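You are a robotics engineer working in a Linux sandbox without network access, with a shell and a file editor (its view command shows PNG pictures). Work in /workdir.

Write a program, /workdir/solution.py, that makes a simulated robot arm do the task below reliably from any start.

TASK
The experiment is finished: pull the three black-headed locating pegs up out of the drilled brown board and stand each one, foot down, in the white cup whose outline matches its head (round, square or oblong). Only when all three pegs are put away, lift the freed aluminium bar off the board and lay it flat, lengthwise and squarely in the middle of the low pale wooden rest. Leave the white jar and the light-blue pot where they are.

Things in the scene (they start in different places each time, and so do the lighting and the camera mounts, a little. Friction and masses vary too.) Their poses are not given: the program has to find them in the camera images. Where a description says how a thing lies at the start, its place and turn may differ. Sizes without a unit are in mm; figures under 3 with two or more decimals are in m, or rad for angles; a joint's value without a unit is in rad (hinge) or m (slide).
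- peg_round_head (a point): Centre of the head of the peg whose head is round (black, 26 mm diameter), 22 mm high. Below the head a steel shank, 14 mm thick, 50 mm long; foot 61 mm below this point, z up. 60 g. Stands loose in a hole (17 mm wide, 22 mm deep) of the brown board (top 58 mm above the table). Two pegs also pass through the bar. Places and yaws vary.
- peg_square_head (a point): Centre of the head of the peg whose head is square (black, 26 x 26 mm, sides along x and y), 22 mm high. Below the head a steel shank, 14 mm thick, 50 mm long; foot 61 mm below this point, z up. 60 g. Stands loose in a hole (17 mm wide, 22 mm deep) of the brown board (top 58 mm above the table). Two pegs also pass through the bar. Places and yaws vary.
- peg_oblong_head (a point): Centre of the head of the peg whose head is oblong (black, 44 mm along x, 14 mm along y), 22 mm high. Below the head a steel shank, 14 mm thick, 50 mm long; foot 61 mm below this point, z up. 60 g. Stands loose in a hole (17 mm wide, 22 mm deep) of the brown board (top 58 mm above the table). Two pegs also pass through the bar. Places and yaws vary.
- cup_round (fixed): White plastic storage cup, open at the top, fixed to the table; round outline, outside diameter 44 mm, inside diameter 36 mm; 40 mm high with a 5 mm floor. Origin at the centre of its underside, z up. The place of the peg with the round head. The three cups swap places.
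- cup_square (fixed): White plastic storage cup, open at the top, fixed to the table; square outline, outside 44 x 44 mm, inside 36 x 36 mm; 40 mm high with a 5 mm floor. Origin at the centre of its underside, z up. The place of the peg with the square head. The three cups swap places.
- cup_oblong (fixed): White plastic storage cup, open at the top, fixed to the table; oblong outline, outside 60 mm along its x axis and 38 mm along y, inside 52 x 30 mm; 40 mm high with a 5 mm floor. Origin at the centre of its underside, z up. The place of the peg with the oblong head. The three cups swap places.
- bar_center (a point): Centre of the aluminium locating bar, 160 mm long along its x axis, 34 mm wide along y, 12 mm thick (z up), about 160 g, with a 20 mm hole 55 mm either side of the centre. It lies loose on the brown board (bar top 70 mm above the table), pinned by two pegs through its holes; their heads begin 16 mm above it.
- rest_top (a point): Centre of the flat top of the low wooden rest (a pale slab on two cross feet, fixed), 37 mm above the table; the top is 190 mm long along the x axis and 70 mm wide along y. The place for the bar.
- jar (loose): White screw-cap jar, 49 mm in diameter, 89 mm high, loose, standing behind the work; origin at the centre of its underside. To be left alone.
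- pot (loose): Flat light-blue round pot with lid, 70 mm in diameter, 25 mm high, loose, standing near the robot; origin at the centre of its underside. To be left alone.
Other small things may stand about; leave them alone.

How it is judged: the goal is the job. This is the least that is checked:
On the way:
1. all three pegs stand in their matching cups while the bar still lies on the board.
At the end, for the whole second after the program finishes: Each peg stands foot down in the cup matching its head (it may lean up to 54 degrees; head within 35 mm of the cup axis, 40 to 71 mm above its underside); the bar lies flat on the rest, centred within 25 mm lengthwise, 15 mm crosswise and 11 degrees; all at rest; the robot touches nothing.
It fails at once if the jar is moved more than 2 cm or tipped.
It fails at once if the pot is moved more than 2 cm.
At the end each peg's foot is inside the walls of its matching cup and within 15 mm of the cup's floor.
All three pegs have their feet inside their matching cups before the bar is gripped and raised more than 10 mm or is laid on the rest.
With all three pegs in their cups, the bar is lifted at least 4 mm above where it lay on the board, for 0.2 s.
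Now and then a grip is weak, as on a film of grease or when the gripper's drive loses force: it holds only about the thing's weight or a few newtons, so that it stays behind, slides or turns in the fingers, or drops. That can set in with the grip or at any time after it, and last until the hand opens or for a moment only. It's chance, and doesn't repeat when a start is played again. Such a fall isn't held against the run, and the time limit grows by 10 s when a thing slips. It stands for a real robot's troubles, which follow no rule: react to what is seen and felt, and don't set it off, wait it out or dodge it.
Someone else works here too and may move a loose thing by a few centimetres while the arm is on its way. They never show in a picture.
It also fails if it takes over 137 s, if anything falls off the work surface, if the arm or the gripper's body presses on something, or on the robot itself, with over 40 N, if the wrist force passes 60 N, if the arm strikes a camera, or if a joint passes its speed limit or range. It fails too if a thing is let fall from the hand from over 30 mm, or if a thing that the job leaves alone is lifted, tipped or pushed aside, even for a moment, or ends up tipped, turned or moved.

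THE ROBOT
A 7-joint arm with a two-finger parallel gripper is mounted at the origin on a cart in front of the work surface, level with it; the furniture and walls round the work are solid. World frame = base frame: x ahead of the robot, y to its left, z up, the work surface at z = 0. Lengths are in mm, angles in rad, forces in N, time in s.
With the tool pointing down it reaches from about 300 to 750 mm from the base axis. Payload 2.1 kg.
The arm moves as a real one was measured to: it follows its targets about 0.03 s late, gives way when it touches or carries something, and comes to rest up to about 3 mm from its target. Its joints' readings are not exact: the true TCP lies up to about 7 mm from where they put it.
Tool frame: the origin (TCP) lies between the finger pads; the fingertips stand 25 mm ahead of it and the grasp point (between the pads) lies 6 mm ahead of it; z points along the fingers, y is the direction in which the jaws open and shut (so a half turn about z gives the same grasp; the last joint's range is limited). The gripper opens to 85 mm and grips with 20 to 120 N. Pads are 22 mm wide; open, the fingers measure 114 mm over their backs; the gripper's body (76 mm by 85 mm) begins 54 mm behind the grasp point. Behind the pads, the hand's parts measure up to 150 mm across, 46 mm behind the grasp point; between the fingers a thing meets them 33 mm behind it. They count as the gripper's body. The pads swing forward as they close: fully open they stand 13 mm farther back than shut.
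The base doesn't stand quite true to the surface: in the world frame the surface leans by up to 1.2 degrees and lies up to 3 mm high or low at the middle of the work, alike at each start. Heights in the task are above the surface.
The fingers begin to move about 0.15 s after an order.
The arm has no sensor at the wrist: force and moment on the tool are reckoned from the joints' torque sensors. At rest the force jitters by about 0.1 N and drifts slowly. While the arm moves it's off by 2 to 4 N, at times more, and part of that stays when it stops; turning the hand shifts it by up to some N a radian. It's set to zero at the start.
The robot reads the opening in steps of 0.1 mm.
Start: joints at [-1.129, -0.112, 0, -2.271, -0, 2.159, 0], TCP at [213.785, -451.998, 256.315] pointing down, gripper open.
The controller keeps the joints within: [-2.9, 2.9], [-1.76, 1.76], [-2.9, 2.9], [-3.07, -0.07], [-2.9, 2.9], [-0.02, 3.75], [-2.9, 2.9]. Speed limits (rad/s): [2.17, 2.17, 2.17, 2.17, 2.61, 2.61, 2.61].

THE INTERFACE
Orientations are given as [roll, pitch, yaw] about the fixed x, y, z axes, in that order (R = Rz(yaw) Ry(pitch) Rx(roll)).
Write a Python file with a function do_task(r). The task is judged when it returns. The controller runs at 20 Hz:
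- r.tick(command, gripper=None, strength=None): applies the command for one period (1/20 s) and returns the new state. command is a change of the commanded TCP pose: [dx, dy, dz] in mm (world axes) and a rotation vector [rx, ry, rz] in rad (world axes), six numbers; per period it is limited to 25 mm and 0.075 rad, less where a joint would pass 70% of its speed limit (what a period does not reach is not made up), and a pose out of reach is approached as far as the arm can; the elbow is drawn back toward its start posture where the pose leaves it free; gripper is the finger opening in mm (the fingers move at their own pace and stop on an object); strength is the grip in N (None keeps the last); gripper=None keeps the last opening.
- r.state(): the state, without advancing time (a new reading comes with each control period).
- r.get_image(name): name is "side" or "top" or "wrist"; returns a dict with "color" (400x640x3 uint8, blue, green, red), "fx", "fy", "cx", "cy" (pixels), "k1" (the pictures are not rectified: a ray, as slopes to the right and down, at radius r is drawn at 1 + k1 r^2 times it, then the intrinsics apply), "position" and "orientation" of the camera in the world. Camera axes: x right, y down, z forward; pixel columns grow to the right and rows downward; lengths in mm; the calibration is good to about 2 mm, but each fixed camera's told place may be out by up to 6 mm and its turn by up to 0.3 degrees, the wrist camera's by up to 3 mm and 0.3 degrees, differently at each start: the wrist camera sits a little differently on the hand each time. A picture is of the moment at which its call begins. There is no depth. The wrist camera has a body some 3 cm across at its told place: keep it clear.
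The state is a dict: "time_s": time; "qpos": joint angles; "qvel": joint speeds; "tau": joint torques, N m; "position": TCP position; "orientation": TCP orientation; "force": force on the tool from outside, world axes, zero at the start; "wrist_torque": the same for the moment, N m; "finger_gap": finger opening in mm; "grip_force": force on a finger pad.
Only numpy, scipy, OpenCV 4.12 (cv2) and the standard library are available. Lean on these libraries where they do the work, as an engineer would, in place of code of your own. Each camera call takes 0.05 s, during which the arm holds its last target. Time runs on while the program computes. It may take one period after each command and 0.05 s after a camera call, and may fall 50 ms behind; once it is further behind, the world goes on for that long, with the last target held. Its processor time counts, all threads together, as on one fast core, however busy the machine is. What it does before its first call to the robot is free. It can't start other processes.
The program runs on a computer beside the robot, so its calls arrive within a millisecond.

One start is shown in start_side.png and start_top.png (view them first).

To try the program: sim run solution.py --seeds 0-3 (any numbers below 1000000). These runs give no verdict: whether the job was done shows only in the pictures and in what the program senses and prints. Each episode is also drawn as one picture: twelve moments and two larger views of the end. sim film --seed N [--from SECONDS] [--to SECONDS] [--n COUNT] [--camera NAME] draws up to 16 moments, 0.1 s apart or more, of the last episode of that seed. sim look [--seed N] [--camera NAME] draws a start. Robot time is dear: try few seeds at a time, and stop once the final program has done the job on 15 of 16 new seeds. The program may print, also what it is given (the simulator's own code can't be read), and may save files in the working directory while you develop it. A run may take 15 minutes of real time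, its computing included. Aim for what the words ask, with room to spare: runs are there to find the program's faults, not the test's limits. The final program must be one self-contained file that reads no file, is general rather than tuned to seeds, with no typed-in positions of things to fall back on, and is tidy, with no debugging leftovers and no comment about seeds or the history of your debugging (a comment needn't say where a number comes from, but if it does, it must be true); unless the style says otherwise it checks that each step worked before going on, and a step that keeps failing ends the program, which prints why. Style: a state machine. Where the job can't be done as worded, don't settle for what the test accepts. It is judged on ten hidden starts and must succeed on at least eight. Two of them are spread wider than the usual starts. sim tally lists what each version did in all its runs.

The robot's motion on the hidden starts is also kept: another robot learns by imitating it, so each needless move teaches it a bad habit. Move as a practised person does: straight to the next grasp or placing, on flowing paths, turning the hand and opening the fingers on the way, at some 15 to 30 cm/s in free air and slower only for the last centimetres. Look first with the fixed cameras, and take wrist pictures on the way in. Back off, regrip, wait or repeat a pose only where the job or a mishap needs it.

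View /workdir/start_side.png

View /workdir/start_top.png

```bash
cd /workdir; ls -la; sim --help; sim run --help; sim look --help; sim film --help; nproc; python3 -V
```

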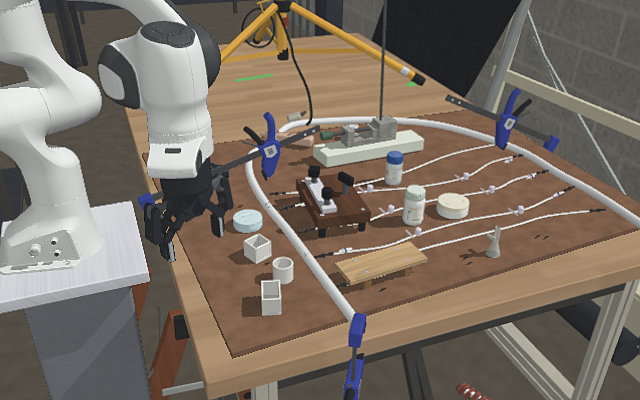

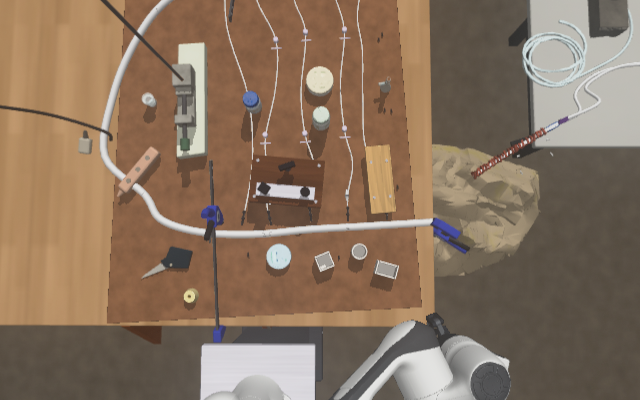

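```text
total 692
drwxr-xr-x  3 agent agent   4096 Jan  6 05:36 .
drwxr-xr-x 23 root  root    4096 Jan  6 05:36 ..
drwxr-xr-x  2 agent agent   4096 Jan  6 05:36 pics
-rw-r--r--  1 agent agent 409589 Jan  1  1970 start_side.png
-rw-r--r--  1 agent agent 283723 Jan  1  1970 start_top.png
usage: sim [-h] {run,look,film,tally} ...

positional arguments:
  {run,look,film,tally}

options:
  -h, --help            show this help message and exit
usage: sim run [-h] [--seeds SEEDS] [--film] program

positional arguments:
  program

options:
  -h, --help     show this help message and exit
  --seeds SEEDS
  --film
usage: sim look [-h] [--seed SEED] [--camera CAMERA]

options:
  -h, --help       show this help message and exit
  --seed SEED
  --camera CAMERA
usage: sim film [-h] [--seed SEED] [--from START] [--to STOP] [--n N]
                [--camera CAMERA]

options:
  -h, --help       show this help message and exit
  --seed SEED
  --from START
  --to STOP
  --n N
  --camera CAMERA
4
Python 3.13.15
```

```bash
cd /workdir; mkdir -p data; cat > grab.py <<'E'
import pickle, os, numpy as np
def do_task(r):
    d={n:r.get_image(n) for n in ("top","side","wrist")}
    d['state']=r.state()
    import hashlib
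    h=hashlib.md5(d['top']['color'].tobytes()).hexdigest()[:6]
    pickle.dump(d,open(f'data/s_{h}.pkl','wb'))
    print("H",h)
    for n in ("top","side","wrist"): print(n,{k:v for k,v in d[n].items() if k!='color'})
    print(d['state'])
E
time sim run grab.py --seeds 0-3; ls pics data; sim look --seed 5; sim look --seed 5 --camera wrist; sim tally
```

```text
seed 0: ran (1.45 s)
  peaks (forces smoothed over 0.04 s; joint_speed as a share of its limit): {'wrist_N': 0.04, 'joint_speed': 0.0}
  printed:
    H 123282
    top {'fx': 491.0090787146827, 'fy': 491.0090787146827, 'cx': 318.45544221758377, 'cy': 200.03433784558433, 'k1': 0.0022514390656495206, 'position': array([ 474.68029777, -172.55881858, 1395.74471239]), 'orientation': array([-3.07938107e+00,  2.83867307e-04, -1.56810814e+00])}
    side {'fx': 597.2582339735537, 'fy': 597.2582339735537, 'cx': 322.7572560313087, 'cy': 202.21216107006222, 'k1': 0.019764094877366467, 'position': array([  102.76436353, -1229.04577017,   765.42237831]), 'orientation': array([-2.11797249,  0.02742997, -0.41685046])}
    wrist {'fx': 365.9155596392811, 'fy': 365.9155596392811, 'cx': 316.51381543059745, 'cy': 196.09437290698364, 'k1': 0.02146785524749753, 'position': array([ 183.32290961, -389.00625336,  374.39432118]), 'orientation': array([2.86738640e+00, 9.17687520e-04, 4.41303014e-01])}
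    {'time_s': 0.15, 'qpos': array([-1.12901883e+00, -1.12232194e-01,  3.00271598e-05, -2.27266234e+00,
           -5.79504798e-05,  2.15874735e+00,  3.95061296e-05]), 'qvel': array([-0.00269015,  0.00078213,  0.00102878, -0.00052821,  0.00376118,
            0.00412863, -0.00148967]), 'tau': array([ 1.34140037e-01, -2.64885331e+01,  2.42896582e-02,  2.32351423e+01,
            5.79302955e-01,  2.74408566e+00, -8.89914223e-02]), 'position': array([ 213.43362601, -451.2659164 ,  255.74754818]), 'orientation': array([ 3.14154106e+00,  1.68279656e-03, -1.12899636e+00]), 'force': array([ 0.00480549,  0.0370493 , -0.06548652]), 'wrist_torque': array([-0.00165566, -0.00674135, -0.00277931]), 'grip_force': 0.0, 'finger_gap': 85.43599999999999}
seed 1: ran (1.45 s)
  peaks (forces smoothed over 0.04 s; joint_speed as a share of its limit): {'wrist_N': 0.04, 'joint_speed': 0.0}
  printed:
    H 0a641a
    top {'fx': 491.0090787146827, 'fy': 491.0090787146827, 'cx': 318.45544221758377, 'cy': 200.03433784558433, 'k1': 0.0022514390656495206, 'position': array([ 474.42625609, -183.24120703, 1391.24305041]), 'orientation': array([-3.10390797, -0.0039861 , -1.59006811])}
    side {'fx': 597.2582339735537, 'fy': 597.2582339735537, 'cx': 322.7572560313087, 'cy': 202.21216107006222, 'k1': 0.019764094877366467, 'position': array([  120.50263684, -1224.09644736,   788.51502561]), 'orientation': array([-2.15153614,  0.01600085, -0.401802  ])}
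    wrist {'fx': 365.9155596392811, 'fy': 365.9155596392811, 'cx': 316.51381543059745, 'cy': 196.09437290698364, 'k1': 0.02146785524749753, 'position': array([ 183.32562362, -389.00531008,  374.39366686]), 'orientation': array([2.86738640e+00, 9.17687520e-04, 4.41303014e-01])}
    {'time_s': 0.15, 'qpos': array([-1.12900522e+00, -1.12226595e-01, -4.48837107e-06, -2.27265570e+00,
           -1.00664160e-04,  2.15869288e+00,  1.35978955e-06]), 'qvel': array([-0.00060926, -0.00234507, -0.00202406,  0.00199089, -0.00200239,
            0.00114322,  0.00177635]), 'tau': array([  0.15168936, -26.49054842,   0.05477819,  23.23479784,
             0.58981356,   2.75170773,  -0.07996546]), 'position': array([ 213.41324043, -451.26262444,  255.74298935]), 'orientation': array([ 3.14150949e+00,  1.73622530e-03, -1.12895520e+00]), 'force': array([ 0.02102438, -0.00468668, -0.0364993 ]), 'wrist_torque': array([-0.00142603,  0.00341452, -0.00675554]), 'grip_force': 0.0, 'finger_gap': 85.43599999999999}
seed 2: ran (1.45 s)
  peaks (forces smoothed over 0.04 s; joint_speed as a share of its limit): {'wrist_N': 0.04, 'joint_speed': 0.0}
  printed:
    H a51f8f
    top {'fx': 491.0090787146827, 'fy': 491.0090787146827, 'cx': 318.45544221758377, 'cy': 200.03433784558433, 'k1': 0.0022514390656495206, 'position': array([ 460.89296121, -190.81857419, 1420.19007364]), 'orientation': array([-3.08212253,  0.0064717 , -1.60024648])}
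    side {'fx': 597.2582339735537, 'fy': 597.2582339735537, 'cx': 322.7572560313087, 'cy': 202.21216107006222, 'k1': 0.019764094877366467, 'position': array([  125.54845909, -1229.140086  ,   783.55876801]), 'orientation': array([-2.11120215,  0.02250237, -0.40126368])}
    wrist {'fx': 365.9155596392811, 'fy': 365.9155596392811, 'cx': 316.51381543059745, 'cy': 196.09437290698364, 'k1': 0.02146785524749753, 'position': array([ 183.32665927, -389.00236517,  374.39232778]), 'orientation': array([2.86738640e+00, 9.17687520e-04, 4.41303014e-01])}
    {'time_s': 0.15, 'qpos': array([-1.12898841e+00, -1.12188615e-01,  4.77306001e-06, -2.27268298e+00,
           -5.85041516e-05,  2.15871595e+00, -1.46266450e-05]), 'qvel': array([ 1.74392088e-03,  9.31603490e-05,  2.32683435e-03, -3.28450461e-04,
           -1.57326178e-03, -9.96814199e-04, -2.66226741e-04]), 'tau': array([  0.13769266, -26.51916745,   0.03006883,  23.24836777,
             0.58692477,   2.74920072,  -0.06291016]), 'position': array([ 213.42773888, -451.24695212,  255.71370142]), 'orientation': array([ 3.14154352e+00,  1.77842398e-03, -1.12893659e+00]), 'force': array([-0.03261905, -0.0130168 , -0.05513335]), 'wrist_torque': array([ 0.00472114, -0.00505082,  0.0031967 ]), 'grip_force': 0.0, 'finger_gap': 85.43599999999999}
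seed 3: ran (1.45 s)
  peaks (forces smoothed over 0.04 s; joint_speed as a share of its limit): {'wrist_N': 0.04, 'joint_speed': 0.0}
  printed:
    H 37e388
    top {'fx': 491.0090787146827, 'fy': 491.0090787146827, 'cx': 318.45544221758377, 'cy': 200.03433784558433, 'k1': 0.0022514390656495206, 'position': array([ 476.10867318, -191.23531671, 1415.00356855]), 'orientation': array([-3.09622717,  0.00492579, -1.58333665])}
    side {'fx': 597.2582339735537, 'fy': 597.2582339735537, 'cx': 322.7572560313087, 'cy': 202.21216107006222, 'k1': 0.019764094877366467, 'position': array([  102.47932031, -1231.5909188 ,   780.40615975]), 'orientation': array([-2.12744211, -0.01932469, -0.39231898])}
    wrist {'fx': 365.9155596392811, 'fy': 365.9155596392811, 'cx': 316.51381543059745, 'cy': 196.09437290698364, 'k1': 0.02146785524749753, 'position': array([ 183.32418581, -389.00574308,  374.39398678]), 'orientation': array([2.86738640e+00, 9.17687520e-04, 4.41303014e-01])}
    {'time_s': 0.15, 'qpos': array([-1.12899892e+00, -1.12189537e-01,  1.28098921e-05, -2.27267751e+00,
           -3.54452517e-05,  2.15866480e+00, -2.15840567e-05]), 'qvel': array([ 0.00109694,  0.00036812,  0.00334905, -0.00151877, -0.00162477,
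            0.00037241,  0.00027274]), 'tau': array([  0.16269011, -26.48861592,   0.07120212,  23.23957923,
             0.57742645,   2.76265985,  -0.08827324]), 'position': array([ 213.4253254 , -451.2361398 ,  255.71216259]), 'orientation': array([ 3.14156180e+00,  1.82317186e-03, -1.12894496e+00]), 'force': array([-0.0436456 , -0.01429155, -0.08930245]), 'wrist_torque': array([ 0.00900107,  0.01091197, -0.00606507]), 'grip_force': 0.0, 'finger_gap': 85.43599999999999}
4 run
data:
s_0a641a.pkl
s_123282.pkl
s_37e388.pkl
s_a51f8f.pkl

pics:
picture: /workdir/pics/look_1.png
picture: /workdir/pics/look_2.png
version 1, grab.py: 4 runs, on seeds 0-3; peak wrist force 0 N, highest fall 0 mm, largest shift of a thing to be left alone 0 mm
The program as it stands hasn't run.

real	0m6.774s
user	0m0.022s
sys	0m0.009s
```

```bash
cd /workdir; i=0; for h in 123282 0a641a a51f8f 37e388; do mv data/s_$h.pkl data/start_$i.pkl; i=$((i+1)); done
sim run grab.py --seeds 4-23 | awk '/^seed/{s=$2; sub(":","",s)} /^    H /{print s,$2}' | while read s h; do mv data/s_$h.pkl data/start_$s.pkl; done; ls data
cat > dv.py <<'E'
import pickle, numpy as np, cv2
from scipy.spatial.transform import Rotation as Rot
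def load(s): return pickle.load(open(f'data/start_{s}.pkl','rb'))
def proj(im,P):
    R=Rot.from_euler('xyz',im['orientation']).as_matrix()
    c=(np.asarray(P,float)-im['position'])@R
    x=c[...,0]/c[...,2];y=c[...,1]/c[...,2];k=1+im['k1']*(x*x+y*y)
    return np.stack([im['fx']*x*k+im['cx'],im['fy']*y*k+im['cy']],-1)
def ortho(im,z,x0=200,x1=800,y0=-500,y1=300,s=1.0):
    X,Y=np.meshgrid(np.arange(x1,x0,-s),np.arange(y1,y0,-s),indexing='ij')
    uv=proj(im,np.stack([X,Y,X*0+z],-1)).astype(np.float32)
    return cv2.remap(im['color'],uv[...,0],uv[...,1],cv2.INTER_CUBIC)
def grid(L,n):
    while len(L)%n: L.append(L[0]*0)
    return np.vstack([np.hstack(L[i:i+n]) for i in range(0,len(L),n)])
E
python3 -c "
from dv import *
cv2.imwrite('pics/a.png',grid([ortho(load(s)['top'],40,s=1.6) for s in range(12)],4))
cv2.imwrite('pics/b.png',grid([ortho(load(s)['top'],40,s=1.6) for s in range(12,24)],4))
cv2.imwrite('pics/c.png',grid([cv2.resize(load(s)['side']['color'][120:340,190:500],None,fx=2,fy=2,interpolation=cv2.INTER_CUBIC) for s in range(9)],3))
"
```

View /workdir/pics/a.png

View /workdir/pics/b.png

View /workdir/pics/c.png

View /workdir/pics/look_2.png

```text
start_0.pkl
start_1.pkl
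start_10.pkl
start_11.pkl
start_12.pkl
start_13.pkl
start_14.pkl
start_15.pkl
start_16.pkl
start_17.pkl
start_18.pkl
start_19.pkl
start_2.pkl
start_20.pkl
start_21.pkl
start_22.pkl
start_23.pkl
start_3.pkl
start_4.pkl
start_5.pkl
start_6.pkl
start_7.pkl
start_8.pkl
start_9.pkl
```

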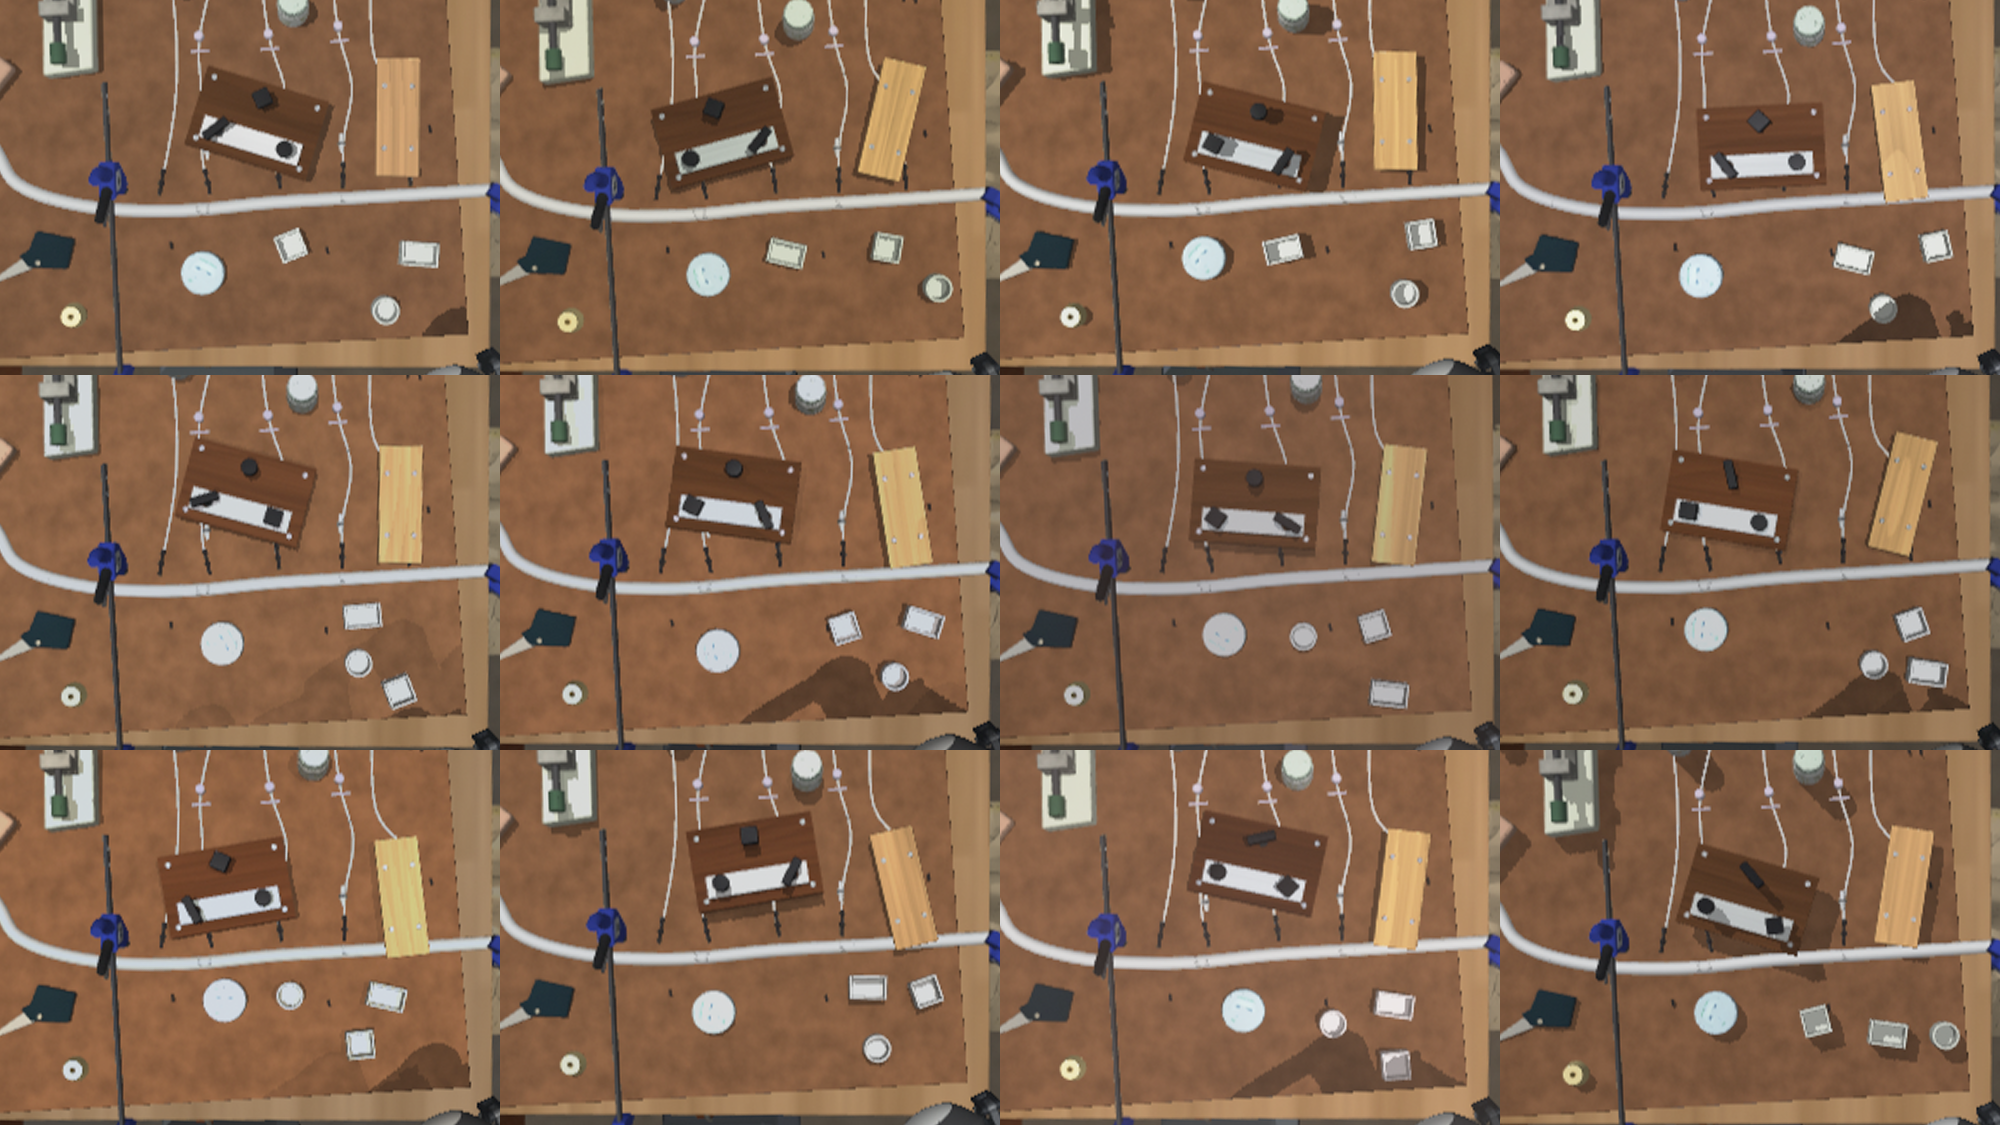

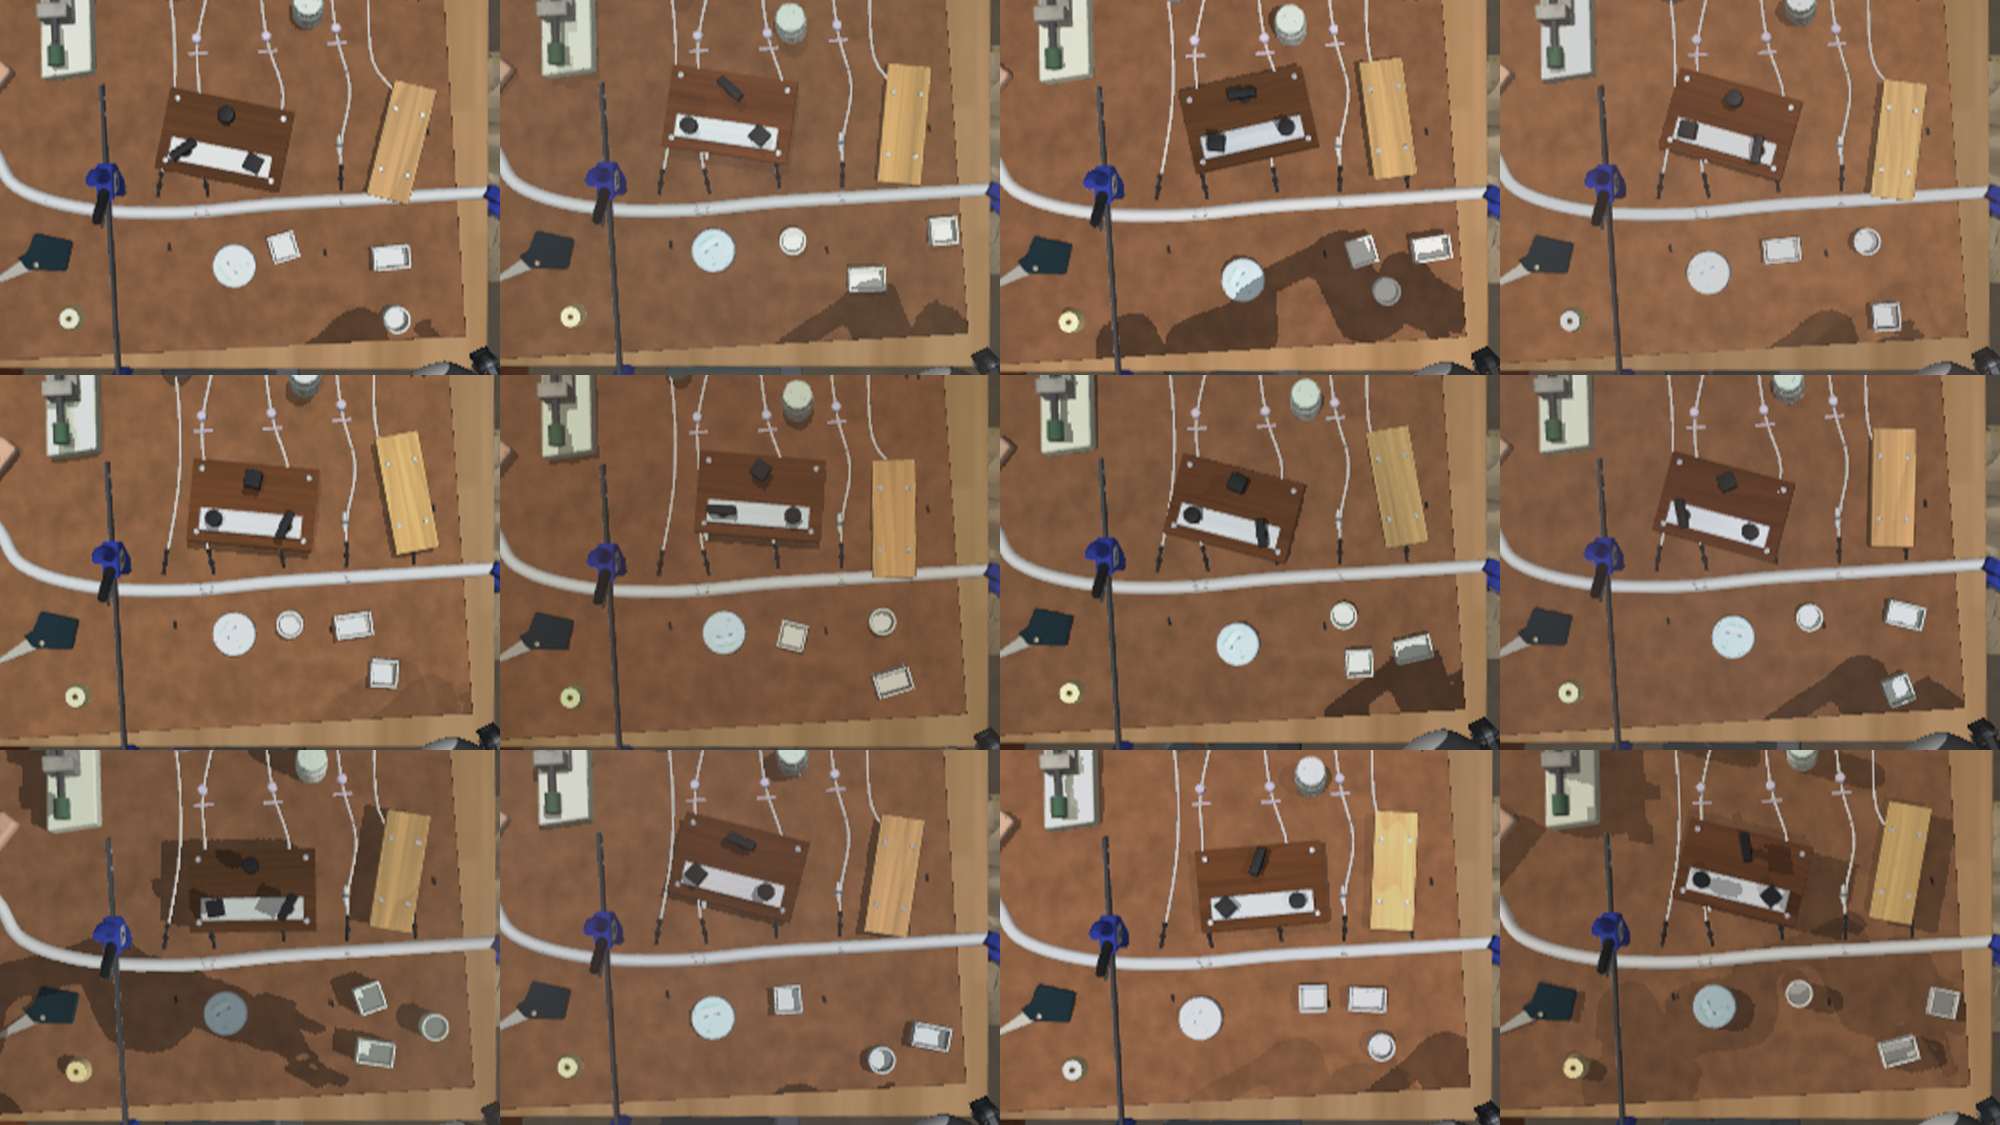

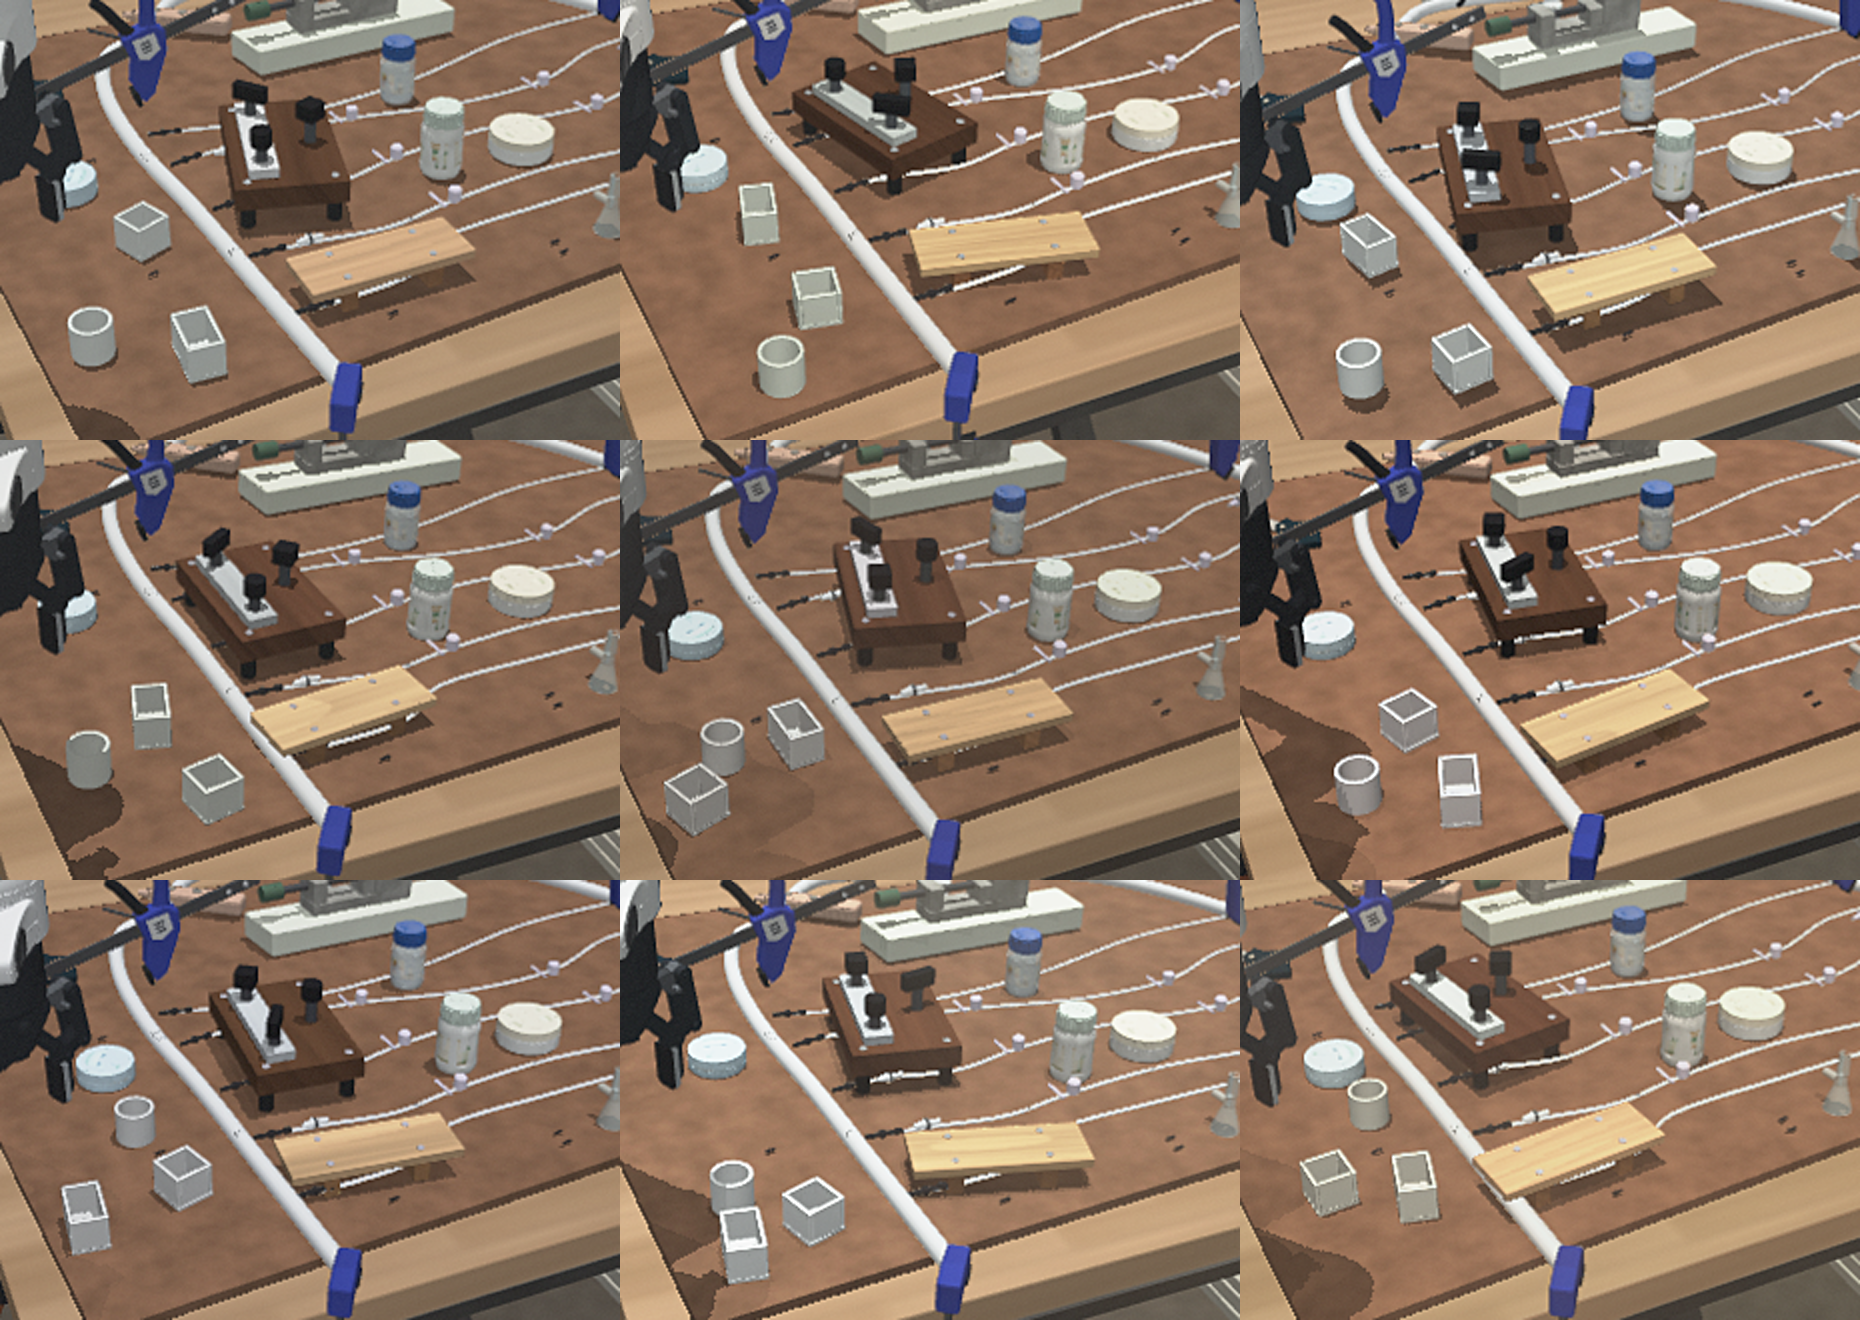

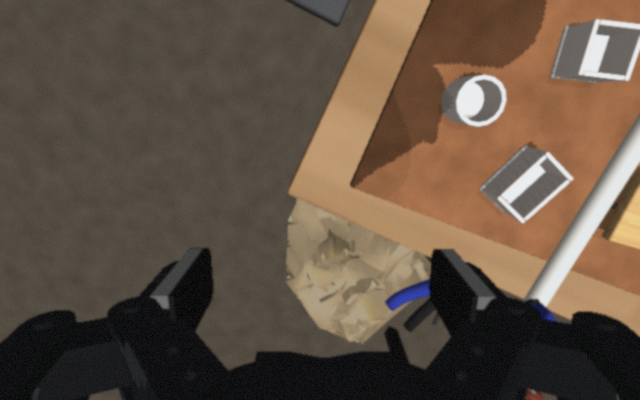

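```bash
cd /workdir; python3 -c "
from dv import *
L=[]
for s in (20,23,6,18):
    im=load(s)['top']; o=ortho(im,60,250,800,-450,50,s=1.1).astype(np.float32)
    b,g,r=o[...,0],o[...,1],o[...,2]
    f=lambda a:cv2.cvtColor(np.clip(a,0,255).astype(np.uint8),cv2.COLOR_GRAY2BGR)
    L.append(np.vstack([np.clip(o*1.4,0,255).astype(np.uint8),f((r-b)/(r+b+1)*400+40),f((g-b)/np.maximum(r-b,10)*255)]))
cv2.imwrite('pics/a.png',np.hstack(L))
d=load(0);w=d['wrist'];st=d['state']
R=Rot.from_euler('xyz',st['orientation']);print(R.inv().apply(w['position']-st['position']),(R.inv()*Rot.from_euler('xyz',w['orientation'])).as_matrix())
"
```

View /workdir/pics/a.png

```text
[ -69.35562741    0.60551106 -118.53019839] [[ 4.98496733e-04  9.62183404e-01  2.72401997e-01]
 [-9.99999501e-01  2.43947878e-04  9.68325812e-04]
 [ 8.65255137e-04 -2.72402344e-01  9.62183046e-01]]
```

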